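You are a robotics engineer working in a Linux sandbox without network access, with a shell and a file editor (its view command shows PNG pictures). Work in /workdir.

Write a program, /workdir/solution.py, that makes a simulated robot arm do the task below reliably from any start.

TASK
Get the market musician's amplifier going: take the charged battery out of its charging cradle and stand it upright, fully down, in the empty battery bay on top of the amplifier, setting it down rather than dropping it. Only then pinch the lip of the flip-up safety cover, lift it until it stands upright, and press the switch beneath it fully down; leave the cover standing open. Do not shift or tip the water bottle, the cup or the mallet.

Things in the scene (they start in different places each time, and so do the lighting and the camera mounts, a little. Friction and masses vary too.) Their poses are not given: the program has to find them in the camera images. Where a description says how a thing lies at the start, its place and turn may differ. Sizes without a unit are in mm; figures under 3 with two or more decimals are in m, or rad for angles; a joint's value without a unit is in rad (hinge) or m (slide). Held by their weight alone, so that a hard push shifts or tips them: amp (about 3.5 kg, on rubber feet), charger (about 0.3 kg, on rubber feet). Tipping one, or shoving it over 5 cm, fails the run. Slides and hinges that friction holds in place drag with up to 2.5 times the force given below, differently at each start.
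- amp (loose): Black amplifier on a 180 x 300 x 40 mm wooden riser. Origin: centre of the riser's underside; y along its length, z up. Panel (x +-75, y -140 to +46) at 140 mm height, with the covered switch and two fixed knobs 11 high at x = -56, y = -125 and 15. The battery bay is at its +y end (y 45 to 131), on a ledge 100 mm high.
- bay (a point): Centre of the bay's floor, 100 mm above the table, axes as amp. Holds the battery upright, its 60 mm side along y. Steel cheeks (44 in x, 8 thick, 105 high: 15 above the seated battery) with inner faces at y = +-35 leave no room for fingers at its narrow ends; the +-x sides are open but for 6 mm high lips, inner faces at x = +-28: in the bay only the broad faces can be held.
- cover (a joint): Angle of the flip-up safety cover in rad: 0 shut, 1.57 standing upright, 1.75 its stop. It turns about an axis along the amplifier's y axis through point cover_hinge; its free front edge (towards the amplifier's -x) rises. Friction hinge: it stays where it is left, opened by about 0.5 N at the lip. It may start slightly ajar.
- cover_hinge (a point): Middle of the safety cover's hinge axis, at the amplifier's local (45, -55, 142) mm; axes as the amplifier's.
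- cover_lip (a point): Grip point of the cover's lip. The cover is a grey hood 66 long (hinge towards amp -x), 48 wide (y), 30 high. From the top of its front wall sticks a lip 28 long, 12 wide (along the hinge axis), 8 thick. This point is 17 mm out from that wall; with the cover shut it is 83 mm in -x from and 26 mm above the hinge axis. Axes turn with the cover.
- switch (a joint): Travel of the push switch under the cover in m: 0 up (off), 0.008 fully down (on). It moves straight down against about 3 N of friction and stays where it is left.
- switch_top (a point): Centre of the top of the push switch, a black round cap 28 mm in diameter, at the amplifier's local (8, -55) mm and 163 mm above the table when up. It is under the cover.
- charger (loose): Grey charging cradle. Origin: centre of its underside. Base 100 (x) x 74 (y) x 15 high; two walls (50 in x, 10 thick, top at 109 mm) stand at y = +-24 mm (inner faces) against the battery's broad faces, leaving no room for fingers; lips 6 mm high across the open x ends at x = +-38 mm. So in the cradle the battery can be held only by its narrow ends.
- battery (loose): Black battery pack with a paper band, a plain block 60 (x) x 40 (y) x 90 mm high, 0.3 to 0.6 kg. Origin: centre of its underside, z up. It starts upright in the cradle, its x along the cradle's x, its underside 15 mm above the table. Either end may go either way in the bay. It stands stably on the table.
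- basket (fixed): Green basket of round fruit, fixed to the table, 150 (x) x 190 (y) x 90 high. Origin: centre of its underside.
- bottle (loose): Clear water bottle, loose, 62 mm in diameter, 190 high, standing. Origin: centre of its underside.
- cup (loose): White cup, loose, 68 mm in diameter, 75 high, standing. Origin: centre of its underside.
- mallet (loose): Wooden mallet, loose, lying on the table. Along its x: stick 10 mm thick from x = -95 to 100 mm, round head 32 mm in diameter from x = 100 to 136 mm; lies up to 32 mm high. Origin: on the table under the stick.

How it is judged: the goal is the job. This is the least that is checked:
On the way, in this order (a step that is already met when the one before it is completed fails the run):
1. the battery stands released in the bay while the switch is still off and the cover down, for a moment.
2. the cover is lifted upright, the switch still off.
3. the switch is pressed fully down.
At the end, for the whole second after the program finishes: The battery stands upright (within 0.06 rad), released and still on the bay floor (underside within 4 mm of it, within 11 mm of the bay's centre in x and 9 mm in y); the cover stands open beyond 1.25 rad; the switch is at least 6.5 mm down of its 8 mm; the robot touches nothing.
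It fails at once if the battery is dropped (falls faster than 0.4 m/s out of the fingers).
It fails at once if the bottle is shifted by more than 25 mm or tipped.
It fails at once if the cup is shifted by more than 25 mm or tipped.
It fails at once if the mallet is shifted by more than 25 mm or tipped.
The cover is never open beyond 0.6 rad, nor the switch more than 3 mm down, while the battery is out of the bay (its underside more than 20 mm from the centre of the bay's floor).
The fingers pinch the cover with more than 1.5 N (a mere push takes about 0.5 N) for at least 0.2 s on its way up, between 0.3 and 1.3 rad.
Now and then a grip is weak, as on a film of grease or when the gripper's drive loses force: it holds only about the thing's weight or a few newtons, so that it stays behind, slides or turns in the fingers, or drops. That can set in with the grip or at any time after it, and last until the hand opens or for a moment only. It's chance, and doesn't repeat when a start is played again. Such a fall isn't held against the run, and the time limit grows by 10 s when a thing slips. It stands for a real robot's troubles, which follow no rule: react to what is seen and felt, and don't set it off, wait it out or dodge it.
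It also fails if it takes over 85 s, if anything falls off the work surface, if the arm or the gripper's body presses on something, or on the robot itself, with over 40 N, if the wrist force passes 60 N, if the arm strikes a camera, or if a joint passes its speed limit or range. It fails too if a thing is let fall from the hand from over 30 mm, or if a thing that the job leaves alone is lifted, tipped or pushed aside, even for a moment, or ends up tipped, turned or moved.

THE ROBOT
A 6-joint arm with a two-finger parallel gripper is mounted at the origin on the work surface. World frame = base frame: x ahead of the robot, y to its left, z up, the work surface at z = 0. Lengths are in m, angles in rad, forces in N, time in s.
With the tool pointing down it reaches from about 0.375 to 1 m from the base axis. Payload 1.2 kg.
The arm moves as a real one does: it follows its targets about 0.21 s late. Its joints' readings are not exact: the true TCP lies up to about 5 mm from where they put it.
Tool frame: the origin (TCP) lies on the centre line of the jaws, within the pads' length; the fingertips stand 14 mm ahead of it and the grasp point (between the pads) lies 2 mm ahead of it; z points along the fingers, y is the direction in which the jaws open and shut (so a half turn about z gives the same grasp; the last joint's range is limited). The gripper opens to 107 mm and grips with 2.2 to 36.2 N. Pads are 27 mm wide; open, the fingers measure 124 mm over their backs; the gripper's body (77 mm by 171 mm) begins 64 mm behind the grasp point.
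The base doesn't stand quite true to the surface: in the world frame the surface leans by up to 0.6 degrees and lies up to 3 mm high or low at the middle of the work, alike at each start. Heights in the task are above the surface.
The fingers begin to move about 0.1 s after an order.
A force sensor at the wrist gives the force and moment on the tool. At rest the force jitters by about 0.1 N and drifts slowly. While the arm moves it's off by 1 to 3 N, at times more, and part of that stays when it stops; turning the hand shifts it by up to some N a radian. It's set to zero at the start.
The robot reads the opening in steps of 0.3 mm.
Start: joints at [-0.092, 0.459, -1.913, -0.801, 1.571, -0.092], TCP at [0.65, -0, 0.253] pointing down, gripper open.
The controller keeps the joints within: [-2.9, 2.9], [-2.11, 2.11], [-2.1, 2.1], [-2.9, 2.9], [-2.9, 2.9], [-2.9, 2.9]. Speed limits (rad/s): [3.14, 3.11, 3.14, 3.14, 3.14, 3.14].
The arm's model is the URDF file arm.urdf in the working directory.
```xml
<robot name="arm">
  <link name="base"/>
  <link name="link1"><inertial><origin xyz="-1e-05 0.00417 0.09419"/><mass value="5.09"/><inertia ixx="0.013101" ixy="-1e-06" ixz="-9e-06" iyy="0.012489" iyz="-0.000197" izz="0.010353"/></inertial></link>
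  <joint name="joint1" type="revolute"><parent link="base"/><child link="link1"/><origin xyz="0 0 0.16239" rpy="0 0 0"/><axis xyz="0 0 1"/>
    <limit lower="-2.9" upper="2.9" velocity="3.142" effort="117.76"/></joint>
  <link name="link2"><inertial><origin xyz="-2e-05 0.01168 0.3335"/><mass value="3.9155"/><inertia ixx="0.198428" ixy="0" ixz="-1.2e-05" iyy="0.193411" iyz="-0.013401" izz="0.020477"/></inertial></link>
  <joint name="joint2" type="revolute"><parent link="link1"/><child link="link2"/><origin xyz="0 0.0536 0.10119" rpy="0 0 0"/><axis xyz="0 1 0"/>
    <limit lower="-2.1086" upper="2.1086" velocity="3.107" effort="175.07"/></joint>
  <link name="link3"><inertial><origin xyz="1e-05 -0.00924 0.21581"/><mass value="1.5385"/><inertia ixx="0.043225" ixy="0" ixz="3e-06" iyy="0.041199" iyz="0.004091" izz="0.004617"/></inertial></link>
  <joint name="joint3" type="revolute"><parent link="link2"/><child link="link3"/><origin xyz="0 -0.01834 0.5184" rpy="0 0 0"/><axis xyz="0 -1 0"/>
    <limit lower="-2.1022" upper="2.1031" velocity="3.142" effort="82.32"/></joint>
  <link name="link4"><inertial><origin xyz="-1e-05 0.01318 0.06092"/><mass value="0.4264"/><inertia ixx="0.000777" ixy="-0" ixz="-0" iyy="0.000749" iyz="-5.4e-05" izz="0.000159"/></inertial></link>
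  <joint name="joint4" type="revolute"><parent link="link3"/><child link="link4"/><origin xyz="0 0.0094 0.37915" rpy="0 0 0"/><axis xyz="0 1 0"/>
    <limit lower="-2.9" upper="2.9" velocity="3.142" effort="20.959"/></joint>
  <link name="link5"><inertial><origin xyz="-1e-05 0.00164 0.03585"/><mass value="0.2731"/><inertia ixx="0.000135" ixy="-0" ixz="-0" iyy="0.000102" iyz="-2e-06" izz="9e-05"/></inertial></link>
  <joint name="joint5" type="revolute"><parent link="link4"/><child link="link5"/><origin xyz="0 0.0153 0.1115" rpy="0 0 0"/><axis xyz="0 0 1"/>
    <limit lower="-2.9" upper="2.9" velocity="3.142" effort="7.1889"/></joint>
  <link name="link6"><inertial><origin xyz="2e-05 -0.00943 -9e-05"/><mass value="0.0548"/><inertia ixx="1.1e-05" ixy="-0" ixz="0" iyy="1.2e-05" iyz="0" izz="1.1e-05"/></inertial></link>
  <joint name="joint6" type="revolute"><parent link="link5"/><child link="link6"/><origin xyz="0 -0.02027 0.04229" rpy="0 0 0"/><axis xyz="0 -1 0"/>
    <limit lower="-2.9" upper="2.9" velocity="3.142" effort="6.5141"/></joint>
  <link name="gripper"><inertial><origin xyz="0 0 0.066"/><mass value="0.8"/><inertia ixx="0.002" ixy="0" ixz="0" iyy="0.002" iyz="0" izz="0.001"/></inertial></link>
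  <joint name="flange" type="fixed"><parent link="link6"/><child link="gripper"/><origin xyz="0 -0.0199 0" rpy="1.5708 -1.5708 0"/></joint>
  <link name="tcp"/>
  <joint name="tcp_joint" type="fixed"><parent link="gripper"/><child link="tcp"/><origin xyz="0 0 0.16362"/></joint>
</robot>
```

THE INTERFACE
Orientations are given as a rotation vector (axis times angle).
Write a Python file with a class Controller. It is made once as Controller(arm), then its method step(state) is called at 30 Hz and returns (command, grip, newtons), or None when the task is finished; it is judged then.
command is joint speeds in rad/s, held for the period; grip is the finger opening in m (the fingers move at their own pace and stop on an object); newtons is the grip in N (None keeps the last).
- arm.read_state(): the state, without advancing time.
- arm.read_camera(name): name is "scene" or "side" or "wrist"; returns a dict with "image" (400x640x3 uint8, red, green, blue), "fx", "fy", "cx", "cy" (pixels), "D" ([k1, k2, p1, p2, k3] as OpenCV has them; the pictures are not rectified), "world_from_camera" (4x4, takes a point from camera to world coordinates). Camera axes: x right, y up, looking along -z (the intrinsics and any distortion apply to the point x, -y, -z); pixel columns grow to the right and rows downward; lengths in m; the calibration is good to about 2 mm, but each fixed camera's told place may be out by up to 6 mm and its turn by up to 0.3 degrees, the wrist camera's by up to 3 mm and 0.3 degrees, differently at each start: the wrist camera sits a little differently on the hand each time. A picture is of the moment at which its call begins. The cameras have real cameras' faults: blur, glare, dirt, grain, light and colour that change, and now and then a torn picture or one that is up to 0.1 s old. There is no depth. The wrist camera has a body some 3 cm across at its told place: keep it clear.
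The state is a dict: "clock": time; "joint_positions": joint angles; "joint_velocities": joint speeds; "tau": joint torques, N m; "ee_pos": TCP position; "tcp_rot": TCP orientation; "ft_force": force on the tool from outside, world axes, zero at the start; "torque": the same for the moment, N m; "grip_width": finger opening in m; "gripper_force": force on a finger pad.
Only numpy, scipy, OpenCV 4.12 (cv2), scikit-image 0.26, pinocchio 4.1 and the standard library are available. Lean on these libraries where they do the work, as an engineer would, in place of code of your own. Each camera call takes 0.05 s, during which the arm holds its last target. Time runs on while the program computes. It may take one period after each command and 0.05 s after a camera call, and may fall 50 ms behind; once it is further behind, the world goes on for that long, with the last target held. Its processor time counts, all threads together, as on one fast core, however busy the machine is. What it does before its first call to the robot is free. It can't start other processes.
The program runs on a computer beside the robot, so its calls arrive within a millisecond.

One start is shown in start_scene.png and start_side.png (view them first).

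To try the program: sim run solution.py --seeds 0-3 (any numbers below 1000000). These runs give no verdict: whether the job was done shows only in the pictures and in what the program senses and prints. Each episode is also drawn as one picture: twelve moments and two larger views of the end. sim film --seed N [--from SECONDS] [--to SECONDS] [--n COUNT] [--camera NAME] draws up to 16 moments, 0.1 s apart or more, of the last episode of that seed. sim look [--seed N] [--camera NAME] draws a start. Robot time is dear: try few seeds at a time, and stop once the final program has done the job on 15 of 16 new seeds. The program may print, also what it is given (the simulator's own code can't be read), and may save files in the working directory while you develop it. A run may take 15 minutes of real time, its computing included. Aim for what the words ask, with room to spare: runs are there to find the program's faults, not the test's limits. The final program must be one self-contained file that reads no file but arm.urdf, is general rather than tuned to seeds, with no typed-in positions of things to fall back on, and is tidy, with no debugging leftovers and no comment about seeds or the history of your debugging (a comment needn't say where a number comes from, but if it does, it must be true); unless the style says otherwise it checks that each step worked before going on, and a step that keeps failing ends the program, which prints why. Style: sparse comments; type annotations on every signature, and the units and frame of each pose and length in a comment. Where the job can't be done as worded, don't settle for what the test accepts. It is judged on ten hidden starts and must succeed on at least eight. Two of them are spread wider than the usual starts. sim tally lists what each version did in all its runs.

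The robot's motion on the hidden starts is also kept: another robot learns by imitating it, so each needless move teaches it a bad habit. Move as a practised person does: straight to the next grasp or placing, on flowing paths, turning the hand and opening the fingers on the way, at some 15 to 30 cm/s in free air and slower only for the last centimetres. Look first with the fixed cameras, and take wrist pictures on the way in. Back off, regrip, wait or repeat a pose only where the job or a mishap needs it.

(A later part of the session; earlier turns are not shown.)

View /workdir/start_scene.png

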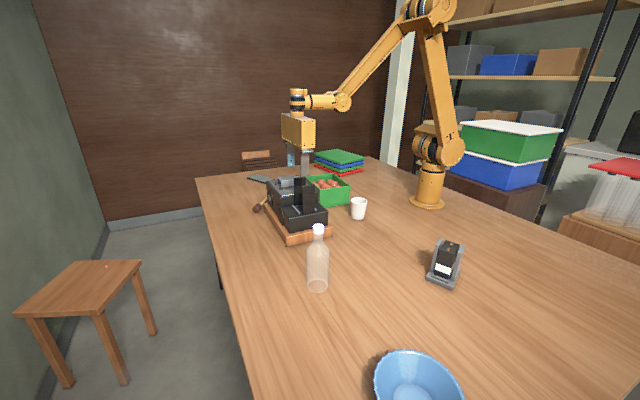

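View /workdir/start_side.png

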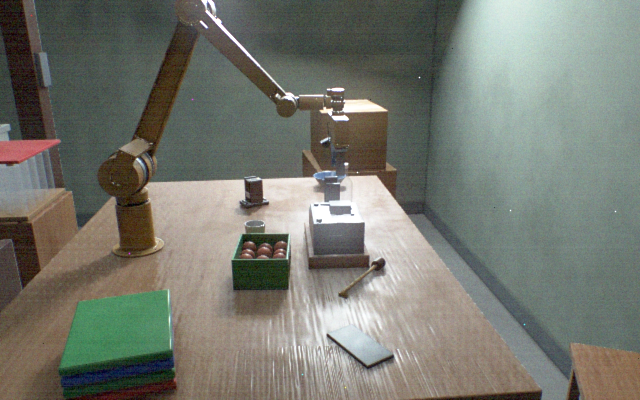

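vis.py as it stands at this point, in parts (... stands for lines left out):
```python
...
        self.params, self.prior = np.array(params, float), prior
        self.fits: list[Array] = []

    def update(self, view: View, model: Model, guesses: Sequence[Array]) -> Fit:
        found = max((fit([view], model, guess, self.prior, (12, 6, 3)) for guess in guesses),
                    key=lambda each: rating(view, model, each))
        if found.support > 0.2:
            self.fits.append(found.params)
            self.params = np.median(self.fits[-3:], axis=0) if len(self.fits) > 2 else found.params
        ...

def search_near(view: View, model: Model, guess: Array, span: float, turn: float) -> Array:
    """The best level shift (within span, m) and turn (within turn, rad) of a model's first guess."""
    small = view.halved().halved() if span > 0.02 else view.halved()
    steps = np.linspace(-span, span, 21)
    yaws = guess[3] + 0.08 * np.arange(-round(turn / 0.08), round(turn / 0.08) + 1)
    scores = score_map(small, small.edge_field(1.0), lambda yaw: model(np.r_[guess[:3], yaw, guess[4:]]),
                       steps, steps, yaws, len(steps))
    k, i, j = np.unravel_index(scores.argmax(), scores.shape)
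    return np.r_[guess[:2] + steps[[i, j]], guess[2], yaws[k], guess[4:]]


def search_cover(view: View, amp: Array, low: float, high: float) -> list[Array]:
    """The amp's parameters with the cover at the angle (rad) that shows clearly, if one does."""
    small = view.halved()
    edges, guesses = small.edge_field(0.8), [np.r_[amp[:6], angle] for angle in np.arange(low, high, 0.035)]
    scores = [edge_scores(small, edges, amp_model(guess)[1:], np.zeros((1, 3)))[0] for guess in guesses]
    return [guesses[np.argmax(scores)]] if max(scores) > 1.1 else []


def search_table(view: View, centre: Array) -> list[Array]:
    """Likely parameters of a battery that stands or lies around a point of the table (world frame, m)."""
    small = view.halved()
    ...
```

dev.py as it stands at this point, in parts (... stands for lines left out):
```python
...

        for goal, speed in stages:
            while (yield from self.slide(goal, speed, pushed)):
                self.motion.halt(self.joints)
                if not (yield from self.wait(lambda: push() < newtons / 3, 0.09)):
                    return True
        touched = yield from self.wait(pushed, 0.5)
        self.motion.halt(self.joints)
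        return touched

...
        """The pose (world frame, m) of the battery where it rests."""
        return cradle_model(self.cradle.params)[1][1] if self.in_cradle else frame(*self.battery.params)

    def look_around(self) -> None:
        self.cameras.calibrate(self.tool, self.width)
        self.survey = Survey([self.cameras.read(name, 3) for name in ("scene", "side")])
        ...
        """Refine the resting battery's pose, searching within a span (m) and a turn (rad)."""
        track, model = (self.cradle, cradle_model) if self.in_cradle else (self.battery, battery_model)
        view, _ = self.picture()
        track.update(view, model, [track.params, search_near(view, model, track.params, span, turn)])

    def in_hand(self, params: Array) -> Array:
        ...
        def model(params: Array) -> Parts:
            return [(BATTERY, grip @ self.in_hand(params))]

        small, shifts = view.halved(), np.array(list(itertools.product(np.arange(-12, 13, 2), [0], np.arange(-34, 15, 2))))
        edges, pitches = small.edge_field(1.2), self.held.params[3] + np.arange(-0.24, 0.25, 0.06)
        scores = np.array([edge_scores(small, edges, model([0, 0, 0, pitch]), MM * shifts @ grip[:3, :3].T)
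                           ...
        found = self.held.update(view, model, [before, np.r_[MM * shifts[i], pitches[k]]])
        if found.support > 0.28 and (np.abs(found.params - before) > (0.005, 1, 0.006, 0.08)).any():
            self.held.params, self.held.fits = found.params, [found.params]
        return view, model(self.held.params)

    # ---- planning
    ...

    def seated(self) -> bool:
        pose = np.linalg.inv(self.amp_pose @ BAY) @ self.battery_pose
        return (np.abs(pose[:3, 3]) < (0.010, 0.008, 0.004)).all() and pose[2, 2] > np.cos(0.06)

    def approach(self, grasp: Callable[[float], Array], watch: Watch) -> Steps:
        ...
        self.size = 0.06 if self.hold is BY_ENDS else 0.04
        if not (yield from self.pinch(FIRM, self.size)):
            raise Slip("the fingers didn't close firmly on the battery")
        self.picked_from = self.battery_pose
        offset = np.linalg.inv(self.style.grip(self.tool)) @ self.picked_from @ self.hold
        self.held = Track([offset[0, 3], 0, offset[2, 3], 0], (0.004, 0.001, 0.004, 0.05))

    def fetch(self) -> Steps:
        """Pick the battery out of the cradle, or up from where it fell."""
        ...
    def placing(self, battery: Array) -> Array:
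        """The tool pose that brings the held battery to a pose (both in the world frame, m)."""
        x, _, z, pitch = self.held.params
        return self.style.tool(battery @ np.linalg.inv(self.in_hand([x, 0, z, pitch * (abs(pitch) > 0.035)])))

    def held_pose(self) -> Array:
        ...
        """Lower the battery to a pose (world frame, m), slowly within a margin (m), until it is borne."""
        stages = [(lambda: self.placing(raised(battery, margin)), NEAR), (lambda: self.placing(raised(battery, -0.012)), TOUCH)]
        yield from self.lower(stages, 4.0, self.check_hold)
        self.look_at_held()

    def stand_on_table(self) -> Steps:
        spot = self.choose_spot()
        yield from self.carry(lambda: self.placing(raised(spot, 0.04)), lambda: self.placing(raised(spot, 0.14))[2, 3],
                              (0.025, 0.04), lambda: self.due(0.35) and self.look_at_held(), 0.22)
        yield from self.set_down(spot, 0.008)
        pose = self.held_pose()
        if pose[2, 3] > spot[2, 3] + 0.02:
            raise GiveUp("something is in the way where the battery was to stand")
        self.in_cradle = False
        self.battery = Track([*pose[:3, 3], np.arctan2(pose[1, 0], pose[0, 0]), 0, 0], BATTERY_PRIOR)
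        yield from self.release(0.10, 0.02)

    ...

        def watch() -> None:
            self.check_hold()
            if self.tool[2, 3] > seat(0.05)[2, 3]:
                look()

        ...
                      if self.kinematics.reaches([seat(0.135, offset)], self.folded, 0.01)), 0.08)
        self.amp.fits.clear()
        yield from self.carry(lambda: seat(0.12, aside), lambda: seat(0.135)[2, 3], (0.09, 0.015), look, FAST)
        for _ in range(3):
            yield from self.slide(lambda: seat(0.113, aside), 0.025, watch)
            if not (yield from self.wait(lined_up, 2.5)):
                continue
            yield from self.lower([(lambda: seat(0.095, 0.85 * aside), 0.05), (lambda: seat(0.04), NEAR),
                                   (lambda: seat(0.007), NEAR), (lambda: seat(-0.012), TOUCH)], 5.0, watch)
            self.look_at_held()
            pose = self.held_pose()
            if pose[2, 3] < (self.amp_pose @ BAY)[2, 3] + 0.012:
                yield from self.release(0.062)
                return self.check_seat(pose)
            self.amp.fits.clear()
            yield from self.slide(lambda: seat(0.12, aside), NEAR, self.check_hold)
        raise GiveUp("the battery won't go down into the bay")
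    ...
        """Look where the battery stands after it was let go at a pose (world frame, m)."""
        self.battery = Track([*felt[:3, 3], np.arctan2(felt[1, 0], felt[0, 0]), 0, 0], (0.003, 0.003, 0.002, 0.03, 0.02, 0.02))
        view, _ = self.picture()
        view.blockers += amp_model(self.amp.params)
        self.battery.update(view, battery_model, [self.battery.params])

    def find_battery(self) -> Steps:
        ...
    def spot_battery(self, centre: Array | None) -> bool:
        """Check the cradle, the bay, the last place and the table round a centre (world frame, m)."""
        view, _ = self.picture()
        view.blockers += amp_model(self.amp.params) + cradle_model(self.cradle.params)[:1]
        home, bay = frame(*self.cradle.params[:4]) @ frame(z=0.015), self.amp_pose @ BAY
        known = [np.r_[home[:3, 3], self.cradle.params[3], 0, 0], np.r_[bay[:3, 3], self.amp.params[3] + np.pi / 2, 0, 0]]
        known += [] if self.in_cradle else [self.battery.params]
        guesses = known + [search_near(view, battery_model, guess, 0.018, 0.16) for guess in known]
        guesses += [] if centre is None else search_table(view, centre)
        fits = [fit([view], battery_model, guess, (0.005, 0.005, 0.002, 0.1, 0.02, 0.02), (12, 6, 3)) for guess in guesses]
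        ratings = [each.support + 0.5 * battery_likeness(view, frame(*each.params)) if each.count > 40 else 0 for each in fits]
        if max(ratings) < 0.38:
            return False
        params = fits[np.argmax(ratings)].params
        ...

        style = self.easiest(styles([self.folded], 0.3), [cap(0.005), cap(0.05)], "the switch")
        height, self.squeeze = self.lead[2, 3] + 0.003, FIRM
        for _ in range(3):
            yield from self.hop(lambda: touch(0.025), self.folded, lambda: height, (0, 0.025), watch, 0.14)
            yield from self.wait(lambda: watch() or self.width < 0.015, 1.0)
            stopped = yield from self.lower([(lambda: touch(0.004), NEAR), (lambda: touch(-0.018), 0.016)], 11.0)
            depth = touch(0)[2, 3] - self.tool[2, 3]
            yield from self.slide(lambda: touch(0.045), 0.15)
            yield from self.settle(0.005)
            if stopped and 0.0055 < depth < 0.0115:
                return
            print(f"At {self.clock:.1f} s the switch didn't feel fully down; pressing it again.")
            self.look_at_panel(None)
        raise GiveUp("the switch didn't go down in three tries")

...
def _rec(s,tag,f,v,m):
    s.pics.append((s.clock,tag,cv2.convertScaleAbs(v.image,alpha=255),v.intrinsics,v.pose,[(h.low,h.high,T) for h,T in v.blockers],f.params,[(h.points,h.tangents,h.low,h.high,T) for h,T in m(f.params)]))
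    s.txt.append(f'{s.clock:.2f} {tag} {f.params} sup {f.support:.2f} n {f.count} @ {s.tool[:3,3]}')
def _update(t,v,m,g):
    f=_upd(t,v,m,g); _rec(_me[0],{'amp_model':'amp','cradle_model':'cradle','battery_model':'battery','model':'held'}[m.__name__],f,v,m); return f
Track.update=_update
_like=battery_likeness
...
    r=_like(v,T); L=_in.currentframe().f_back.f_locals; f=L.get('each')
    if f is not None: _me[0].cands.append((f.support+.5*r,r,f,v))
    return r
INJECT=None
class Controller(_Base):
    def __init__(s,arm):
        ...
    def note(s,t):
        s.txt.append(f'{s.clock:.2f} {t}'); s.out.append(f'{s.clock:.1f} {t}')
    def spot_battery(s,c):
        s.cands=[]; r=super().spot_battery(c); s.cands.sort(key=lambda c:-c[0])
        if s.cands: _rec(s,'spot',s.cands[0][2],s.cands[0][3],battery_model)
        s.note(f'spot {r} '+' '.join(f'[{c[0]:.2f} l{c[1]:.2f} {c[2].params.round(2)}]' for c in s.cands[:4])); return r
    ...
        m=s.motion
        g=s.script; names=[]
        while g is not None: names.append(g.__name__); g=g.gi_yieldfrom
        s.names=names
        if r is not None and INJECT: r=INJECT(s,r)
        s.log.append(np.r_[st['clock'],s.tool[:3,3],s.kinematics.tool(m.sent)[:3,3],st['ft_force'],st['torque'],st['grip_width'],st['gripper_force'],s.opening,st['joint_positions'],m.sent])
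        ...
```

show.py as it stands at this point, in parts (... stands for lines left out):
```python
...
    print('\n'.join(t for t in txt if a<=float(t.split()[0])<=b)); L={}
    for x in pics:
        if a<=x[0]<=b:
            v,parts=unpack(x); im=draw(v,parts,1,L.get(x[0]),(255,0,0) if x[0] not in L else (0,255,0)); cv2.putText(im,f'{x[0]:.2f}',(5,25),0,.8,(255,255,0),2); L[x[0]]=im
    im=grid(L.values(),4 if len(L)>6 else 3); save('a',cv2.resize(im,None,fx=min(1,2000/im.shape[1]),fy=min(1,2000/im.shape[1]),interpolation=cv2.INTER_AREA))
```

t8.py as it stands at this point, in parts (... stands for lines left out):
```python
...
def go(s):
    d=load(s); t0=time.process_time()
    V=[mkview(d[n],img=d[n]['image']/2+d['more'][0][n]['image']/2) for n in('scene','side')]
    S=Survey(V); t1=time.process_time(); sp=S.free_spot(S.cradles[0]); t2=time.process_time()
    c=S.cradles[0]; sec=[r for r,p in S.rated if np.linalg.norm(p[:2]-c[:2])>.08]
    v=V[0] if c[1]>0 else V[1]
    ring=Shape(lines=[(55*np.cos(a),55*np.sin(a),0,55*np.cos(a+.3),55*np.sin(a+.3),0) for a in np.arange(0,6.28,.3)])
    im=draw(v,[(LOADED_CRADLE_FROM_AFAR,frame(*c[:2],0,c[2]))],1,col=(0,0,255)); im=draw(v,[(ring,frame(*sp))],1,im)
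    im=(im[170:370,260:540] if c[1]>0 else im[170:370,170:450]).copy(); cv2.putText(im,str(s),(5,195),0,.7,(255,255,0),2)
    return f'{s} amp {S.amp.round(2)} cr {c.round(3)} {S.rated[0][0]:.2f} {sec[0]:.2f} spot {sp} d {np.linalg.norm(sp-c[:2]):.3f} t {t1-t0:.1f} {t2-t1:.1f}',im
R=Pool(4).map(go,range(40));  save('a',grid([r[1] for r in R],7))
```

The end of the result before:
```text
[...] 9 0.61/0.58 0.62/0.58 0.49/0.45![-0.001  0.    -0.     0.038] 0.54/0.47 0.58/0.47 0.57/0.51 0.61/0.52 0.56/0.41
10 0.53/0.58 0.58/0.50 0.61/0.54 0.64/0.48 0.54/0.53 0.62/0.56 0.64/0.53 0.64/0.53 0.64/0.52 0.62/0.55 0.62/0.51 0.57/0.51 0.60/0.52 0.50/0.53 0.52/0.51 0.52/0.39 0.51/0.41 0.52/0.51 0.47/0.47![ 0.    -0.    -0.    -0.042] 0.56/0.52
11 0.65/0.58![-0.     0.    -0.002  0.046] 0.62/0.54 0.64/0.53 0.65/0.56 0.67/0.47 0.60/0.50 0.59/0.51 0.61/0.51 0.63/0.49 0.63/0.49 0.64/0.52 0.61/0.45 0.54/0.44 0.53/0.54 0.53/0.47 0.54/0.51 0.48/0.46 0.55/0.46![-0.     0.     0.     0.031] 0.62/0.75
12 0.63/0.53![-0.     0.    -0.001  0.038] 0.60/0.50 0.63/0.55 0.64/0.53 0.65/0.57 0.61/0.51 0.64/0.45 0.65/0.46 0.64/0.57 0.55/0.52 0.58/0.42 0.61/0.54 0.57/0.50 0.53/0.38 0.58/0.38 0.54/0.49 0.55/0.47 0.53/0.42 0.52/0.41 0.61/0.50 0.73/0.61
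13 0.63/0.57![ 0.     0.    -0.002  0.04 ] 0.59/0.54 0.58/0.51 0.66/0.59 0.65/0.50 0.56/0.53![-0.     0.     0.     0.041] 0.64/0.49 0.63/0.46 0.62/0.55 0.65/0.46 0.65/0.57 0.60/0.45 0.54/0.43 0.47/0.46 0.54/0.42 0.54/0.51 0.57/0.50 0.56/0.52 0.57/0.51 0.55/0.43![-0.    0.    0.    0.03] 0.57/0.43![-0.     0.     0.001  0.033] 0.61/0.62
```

```bash
cd /workdir; python - <<'E'
s=open('vis.py').read()
s=s.replace('''        found = max((fit([view], model, guess, self.prior, (12, 6, 3)) for guess in guesses),
                    key=lambda each: rating(view, model, each))
''','''        """Fit from each guess and keep the best; the first is favoured by a rating margin."""
        fits = [fit([view], model, guess, self.prior, (12, 6, 3)) for guess in guesses]
        found = fits[np.argmax([rating(view, model, each) + margin * (each is fits[0]) for each in fits])]
''').replace("guesses: Sequence[Array]) -> Fit:","guesses: Sequence[Array], margin: float = 0.0) -> Fit:")
open('vis.py','w').write(s)
s=open('task.txt').read()
def rep(a,b):
    global s
    assert a in s,a
    s=s.replace(a,b)
a=s.index("        small, shifts = view.halved()"); b=s.index("        return view, model(self.held.params)")
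s=s[:a]+'''        small = view.halved()
        small.blockers = view.blockers + self.fixtures()
        shifts = MM * np.array(list(itertools.product(np.arange(-12, 13, 2), [0], np.arange(-34, 15, 2))))
        edges, pitches = small.edge_field(1.2), self.held.params[3] + np.arange(-0.24, 0.25, 0.08)
        scores = np.array([edge_scores(small, edges, model([0, 0, 0, pitch]), shifts @ grip[:3, :3].T) for pitch in pitches])
        k, i = np.unravel_index(scores.argmax(), scores.shape)
        self.held.update(small, model, [self.held.params, np.r_[shifts[i], pitches[k]]], margin=0.07)
'''+s[b:]
rep('''    def look_around(self)''','''    def fixtures(self) -> Parts:
        return amp_model(self.amp.params) + cradle_model(self.cradle.params)[:1]

    def look_around(self)''')
rep('''        track.update(view, model, [track.params, search_near(view, model, track.params, span, turn)])''','''        view.blockers += [] if self.in_cradle else self.fixtures()
        track.update(view, model, [track.params, search_near(view, model, track.params, span, turn)])''')
rep('''        view.blockers += amp_model(self.amp.params) + cradle_model(self.cradle.params)[:1]
''','''        view.blockers += self.fixtures()
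''')
rep('''        view.blockers += amp_model(self.amp.params)
''','''        view.blockers += self.fixtures()
''')
rep('''        self.picked_from = self.battery_pose
        offset = np.linalg.inv(self.style.grip(self.tool)) @ self.picked_from @ self.hold
        self.held = Track([offset[0, 3], 0, offset[2, 3], 0], (0.004, 0.001, 0.004, 0.05))
''','''        offset = np.linalg.inv(self.style.grip(self.tool)) @ self.battery_pose @ self.hold
        self.held = Track([offset[0, 3], 0, offset[2, 3], 0], (0.004, 0.001, 0.004, 0.03))
        self.held.fits += [self.held.params] * 2
''')
rep("(abs(pitch) > 0.035)","(abs(pitch) > 0.06)")
a=s.index("            self.motion.halt(self.joints)\n            yield from self.set_down"); b=s.index("    def stand_on_table")
s=s[:a]+'''            slid = max(gripped[2] - self.held.params[2], 0)
            self.motion.halt(self.joints)
            yield from self.lower([(lambda: raised(start, slid + 0.012), NEAR), (lambda: raised(start, -0.002), 0.03)],
                                  4.0, self.check_hold)
            raise Slip("the grip was weak, and the battery was put back")

    def borne(self, level: float) -> bool:
        """Whether the held battery is down to a level (world frame, m); it may have slid unseen."""
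        for _ in range(2):
            if self.held_pose()[2, 3] > level:
                self.look_at_held()
        return self.held_pose()[2, 3] <= level

'''+s[b:]
rep('''        yield from self.set_down(spot, 0.008)
        pose = self.held_pose()
        if pose[2, 3] > spot[2, 3] + 0.02:
            raise GiveUp("something is in the way where the battery was to stand")
        self.in_cradle = False
''','''        for _ in range(3):
            stages = [(lambda: self.placing(raised(spot, 0.008)), NEAR), (lambda: self.placing(raised(spot, -0.012)), TOUCH)]
            touched = yield from self.lower(stages, 4.0, self.check_hold)
            if not touched:
                self.look_at_held()
                self.look_at_held()
            if self.borne(spot[2, 3] + 0.012):
                break
        else:
            raise GiveUp("something is in the way where the battery was to stand")
        pose, self.in_cradle = self.held_pose(), False
''')
rep('''            self.look_at_held()
            pose = self.held_pose()
            if pose[2, 3] < (self.amp_pose @ BAY)[2, 3] + 0.012:
                yield from self.release(0.062)
                return self.check_seat(pose)
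''','''            if self.borne((self.amp_pose @ BAY)[2, 3] + 0.008):
                pose = self.held_pose()
                pose[2, 3] = max(pose[2, 3], (self.amp_pose @ BAY)[2, 3])
                yield from self.release(0.062)
                return self.check_seat(pose)
''')
rep("if self.tool[2, 3] > seat(0.05)[2, 3]:","if self.tool[2, 3] > seat(0.085)[2, 3]:")
rep("(0.010, 0.008, 0.004)).all() and pose[2, 2] > np.cos(0.06)","(0.010, 0.008, 0.007)).all() and pose[2, 2] > np.cos(0.07)")
rep("ratings = [each.support + 0.5 * battery_likeness(view, frame(*each.params)) if each.count > 40 else 0 for each in fits]","ratings = [rating(view, battery_model, each) * (each.count > 60) for each in fits]")
rep("max(ratings) < 0.38","max(ratings) < 0.42")
open('task.txt','w').write(s)
s=open('devtail.txt').read()
s=s.replace("def _update(t,v,m,g):\n    f=_upd(t,v,m,g)","def _update(t,v,m,g,margin=0):\n    f=_upd(t,v,m,g,margin)")
a=s.index('_like=');b=s.index('INJECT=None')
s=s[:a]+'''_rat=rating
def rating(v,m,f):
    r=_rat(v,m,f); _me[0].cands.append((r*(f.count>60),(r-f.support)*5,f,v)); return r
'''+s[b:]
s=s.replace("s.cands=[]; r=super().spot","s.cands=[]; r=super().spot").replace("s.names=names","s.names=names; s.cands=[]")
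open('devtail.txt','w').write(s)
s=open('show.py').read()
s=s.replace("v,parts=unpack(x); im=draw(v,parts,1,L","v,parts=unpack(x); im=draw(v,parts,640//v.image.shape[1],L")
open('show.py','w').write(s)
s=open('t8.py').read()
s=s.replace("sp=S.free_spot(S.cradles[0]);","sp=S.free_spots(S.cradles[0],S.cradles[0],.42,.8)[0];").replace("; sec=[r for r,p in S.rated if np.linalg.norm(p[:2]-c[:2])>.08]","; o=pickle.load(open('lay.pkl','rb'))[s]").replace("return f'{s} amp","return (s,round(1e3*np.linalg.norm(o[1][:2]-c[:2])),round(o[1][2]-c[2],2),round(1e3*np.linalg.norm(o[0][:2]-S.amp[:2]))),im#").replace("save('a'","print(*[tuple(map(float,r[0])) for r in R]); save('a'")
open('t8.py','w').write(s)
E
OMP_NUM_THREADS=1 python t8.py
cat > t12.py <<'E'
from show import *
for s in range(2,14):
    log,pics,txt=run(s); o=f'{s}'
    for tag,md,pr in (('cradle',cradle_model,(0.01, 0.01, 0.004, 0.1, 0.003, 0.0015, 0.03)),('battery',battery_model,(0.004, 0.004, 0.002, 0.05, 0.005, 0.005)),('amp',amp_model,(0.005, 0.005, 0.004, 0.03, 0.004, 0.004, 0.1))):
        o+=' | '
        for x in [x for x in pics if x[1]==tag][:9]:
            v,_=unpack(x); rehand(v,log,x[0]); g=np.r_[x[6],np.zeros(len(pr)-len(x[6]))]; f=fit([v],md,g,pr,(12,6,3)); o+=f'{f.support:.2f}({1e3*np.linalg.norm((f.params-g)[:3]):.0f}) '
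    print(o)
E
python t12.py
```

View /workdir/pics/a.png

```text
(0.0, 0.0, 0.02, 0.0) (1.0, 0.0, -0.0, 1.0) (2.0, 0.0, -0.02, 2.0) (3.0, 0.0, 0.02, 5.0) (4.0, 1.0, 0.04, 1.0) (5.0, 0.0, 0.01, 1.0) (6.0, 0.0, -0.0, 1.0) (7.0, 1.0, -0.01, 0.0) (8.0, 0.0, -0.01, 0.0) (9.0, 0.0, 0.07, 2.0) (10.0, 1.0, -0.01, 2.0) (11.0, 1.0, 0.01, 1.0) (12.0, 1.0, 0.05, 1.0) (13.0, 1.0, -0.01, 0.0) (14.0, 27.0, -0.05, 1.0) (15.0, 0.0, 0.02, 0.0) (16.0, 7.0, -1.69, 1.0) (17.0, 0.0, -0.0, 1.0) (18.0, 0.0, 0.0, 2.0) (19.0, 0.0, 0.0, 0.0) (20.0, 0.0, -0.0, 3.0) (21.0, 1.0, 0.01, 1.0) (22.0, 1.0, 0.01, 1.0) (23.0, 0.0, 0.02, 1.0) (24.0, 1.0, -0.02, 1.0) (25.0, 1.0, 0.0, 1.0) (26.0, 0.0, 0.0, 1.0) (27.0, 0.0, -0.0, 1.0) (28.0, 0.0, 0.02, 1.0) (29.0, 0.0, -0.0, 1.0) (30.0, 3.0, 0.01, 0.0) (31.0, 1.0, 0.0, 1.0) (32.0, 0.0, -0.0, 1.0) (33.0, 0.0, 0.0, 1.0) (34.0, 3.0, -0.04, 1.0) (35.0, 0.0, -0.01, 0.0) (36.0, 1.0, -0.03, 0.0) (37.0, 0.0, -0.0, 1.0) (38.0, 0.0, 0.01, 4.0) (39.0, 0.0, 0.02, 1.0)
2 | 0.25(1) 0.33(3) 0.35(0) 0.34(1) 0.36(0)  | 0.26(3) 0.38(0)  | 0.36(0) 0.34(2) 0.50(0) 0.33(0) 0.30(0) 0.36(0) 0.36(0) 0.34(0) 0.32(0) 
3 | 0.00(0) 0.22(1) 0.32(0) 0.38(0) 0.37(0)  | 0.28(0) 0.32(0)  | 0.35(0) 0.40(1) 0.47(0) 0.23(0) 0.33(0) 0.36(0) 0.38(0) 0.29(0) 0.32(0) 
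4 | 0.26(0) 0.34(0) 0.38(0) 0.34(0)  | 0.28(1) 0.31(0)  | 0.41(1) 0.44(0) 0.46(0) 0.30(0) 0.36(0) 0.36(0) 0.35(0) 0.33(0) 0.31(0) 
5 | 0.31(0) 0.34(0) 0.36(1) 0.35(0)  | 0.29(3) 0.44(0)  | 0.42(0) 0.38(0) 0.46(0) 0.22(3) 0.34(0) 0.34(0) 0.32(0) 0.31(0) 0.31(0) 
6 | 0.27(0) 0.35(0) 0.38(0) 0.26(0)  | 0.26(1) 0.35(1)  | 0.30(1) 0.32(0) 0.44(0) 0.31(0) 0.37(0) 0.36(0) 0.36(0) 0.35(0) 0.30(0) 
7 | 0.26(0) 0.33(2) 0.39(0) 0.38(0) 0.35(0)  | 0.31(0) 0.31(0)  | 0.41(0) 0.47(0) 0.46(0) 0.34(0) 0.40(0) 0.40(0) 0.37(0) 0.36(0) 0.30(0) 
8 | 0.16(1) 0.36(1) 0.40(0) 0.36(0)  | 0.28(1) 0.44(0)  | 0.30(7) 0.41(0) 0.43(0) 0.24(2) 0.32(0) 0.39(0) 0.39(0) 0.35(0) 0.33(0) 
9 | 0.29(0) 0.38(0) 0.37(0) 0.38(0) 0.36(0)  | 0.32(0) 0.28(1)  | 0.42(0) 0.45(0) 0.50(0) 0.34(0) 0.38(1) 0.40(0) 0.37(0) 0.37(0) 0.31(0) 
10 | 0.28(1) 0.34(3) 0.41(0) 0.42(0) 0.40(0)  | 0.30(1) 0.32(0) 0.41(0)  | 0.37(0) 0.44(0) 0.46(0) 0.46(0) 0.48(0) 0.46(0) 0.45(0) 0.42(0) 0.30(0) 
11 | 0.29(1) 0.36(0) 0.39(0) 0.33(0)  | 0.32(0) 0.46(0) 0.17(0) 0.22(3) 0.20(3) 0.25(4) 0.24(6) 0.23(1) 0.21(2)  | 0.38(1) 0.49(0) 0.50(0) 0.51(0) 0.51(0) 0.51(0) 0.51(0) 0.48(0) 0.41(0) 
12 | 0.25(0) 0.39(0) 0.40(1) 0.35(0)  | 0.31(1) 0.32(0) 0.26(1)  | 0.35(1) 0.47(0) 0.48(0) 0.49(0) 0.48(0) 0.47(0) 0.47(0) 0.45(0) 0.29(2) 
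13 | 0.30(0) 0.40(0) 0.39(0) 0.37(0)  | 0.25(1) 0.40(0) 0.24(3) 0.20(2) 0.25(1) 0.21(3) 0.23(1) 0.21(3)  | 0.45(0) 0.49(0) 0.51(0) 0.50(0) 0.49(1) 0.50(0) 0.50(0) 0.48(0) 0.49(1)
```

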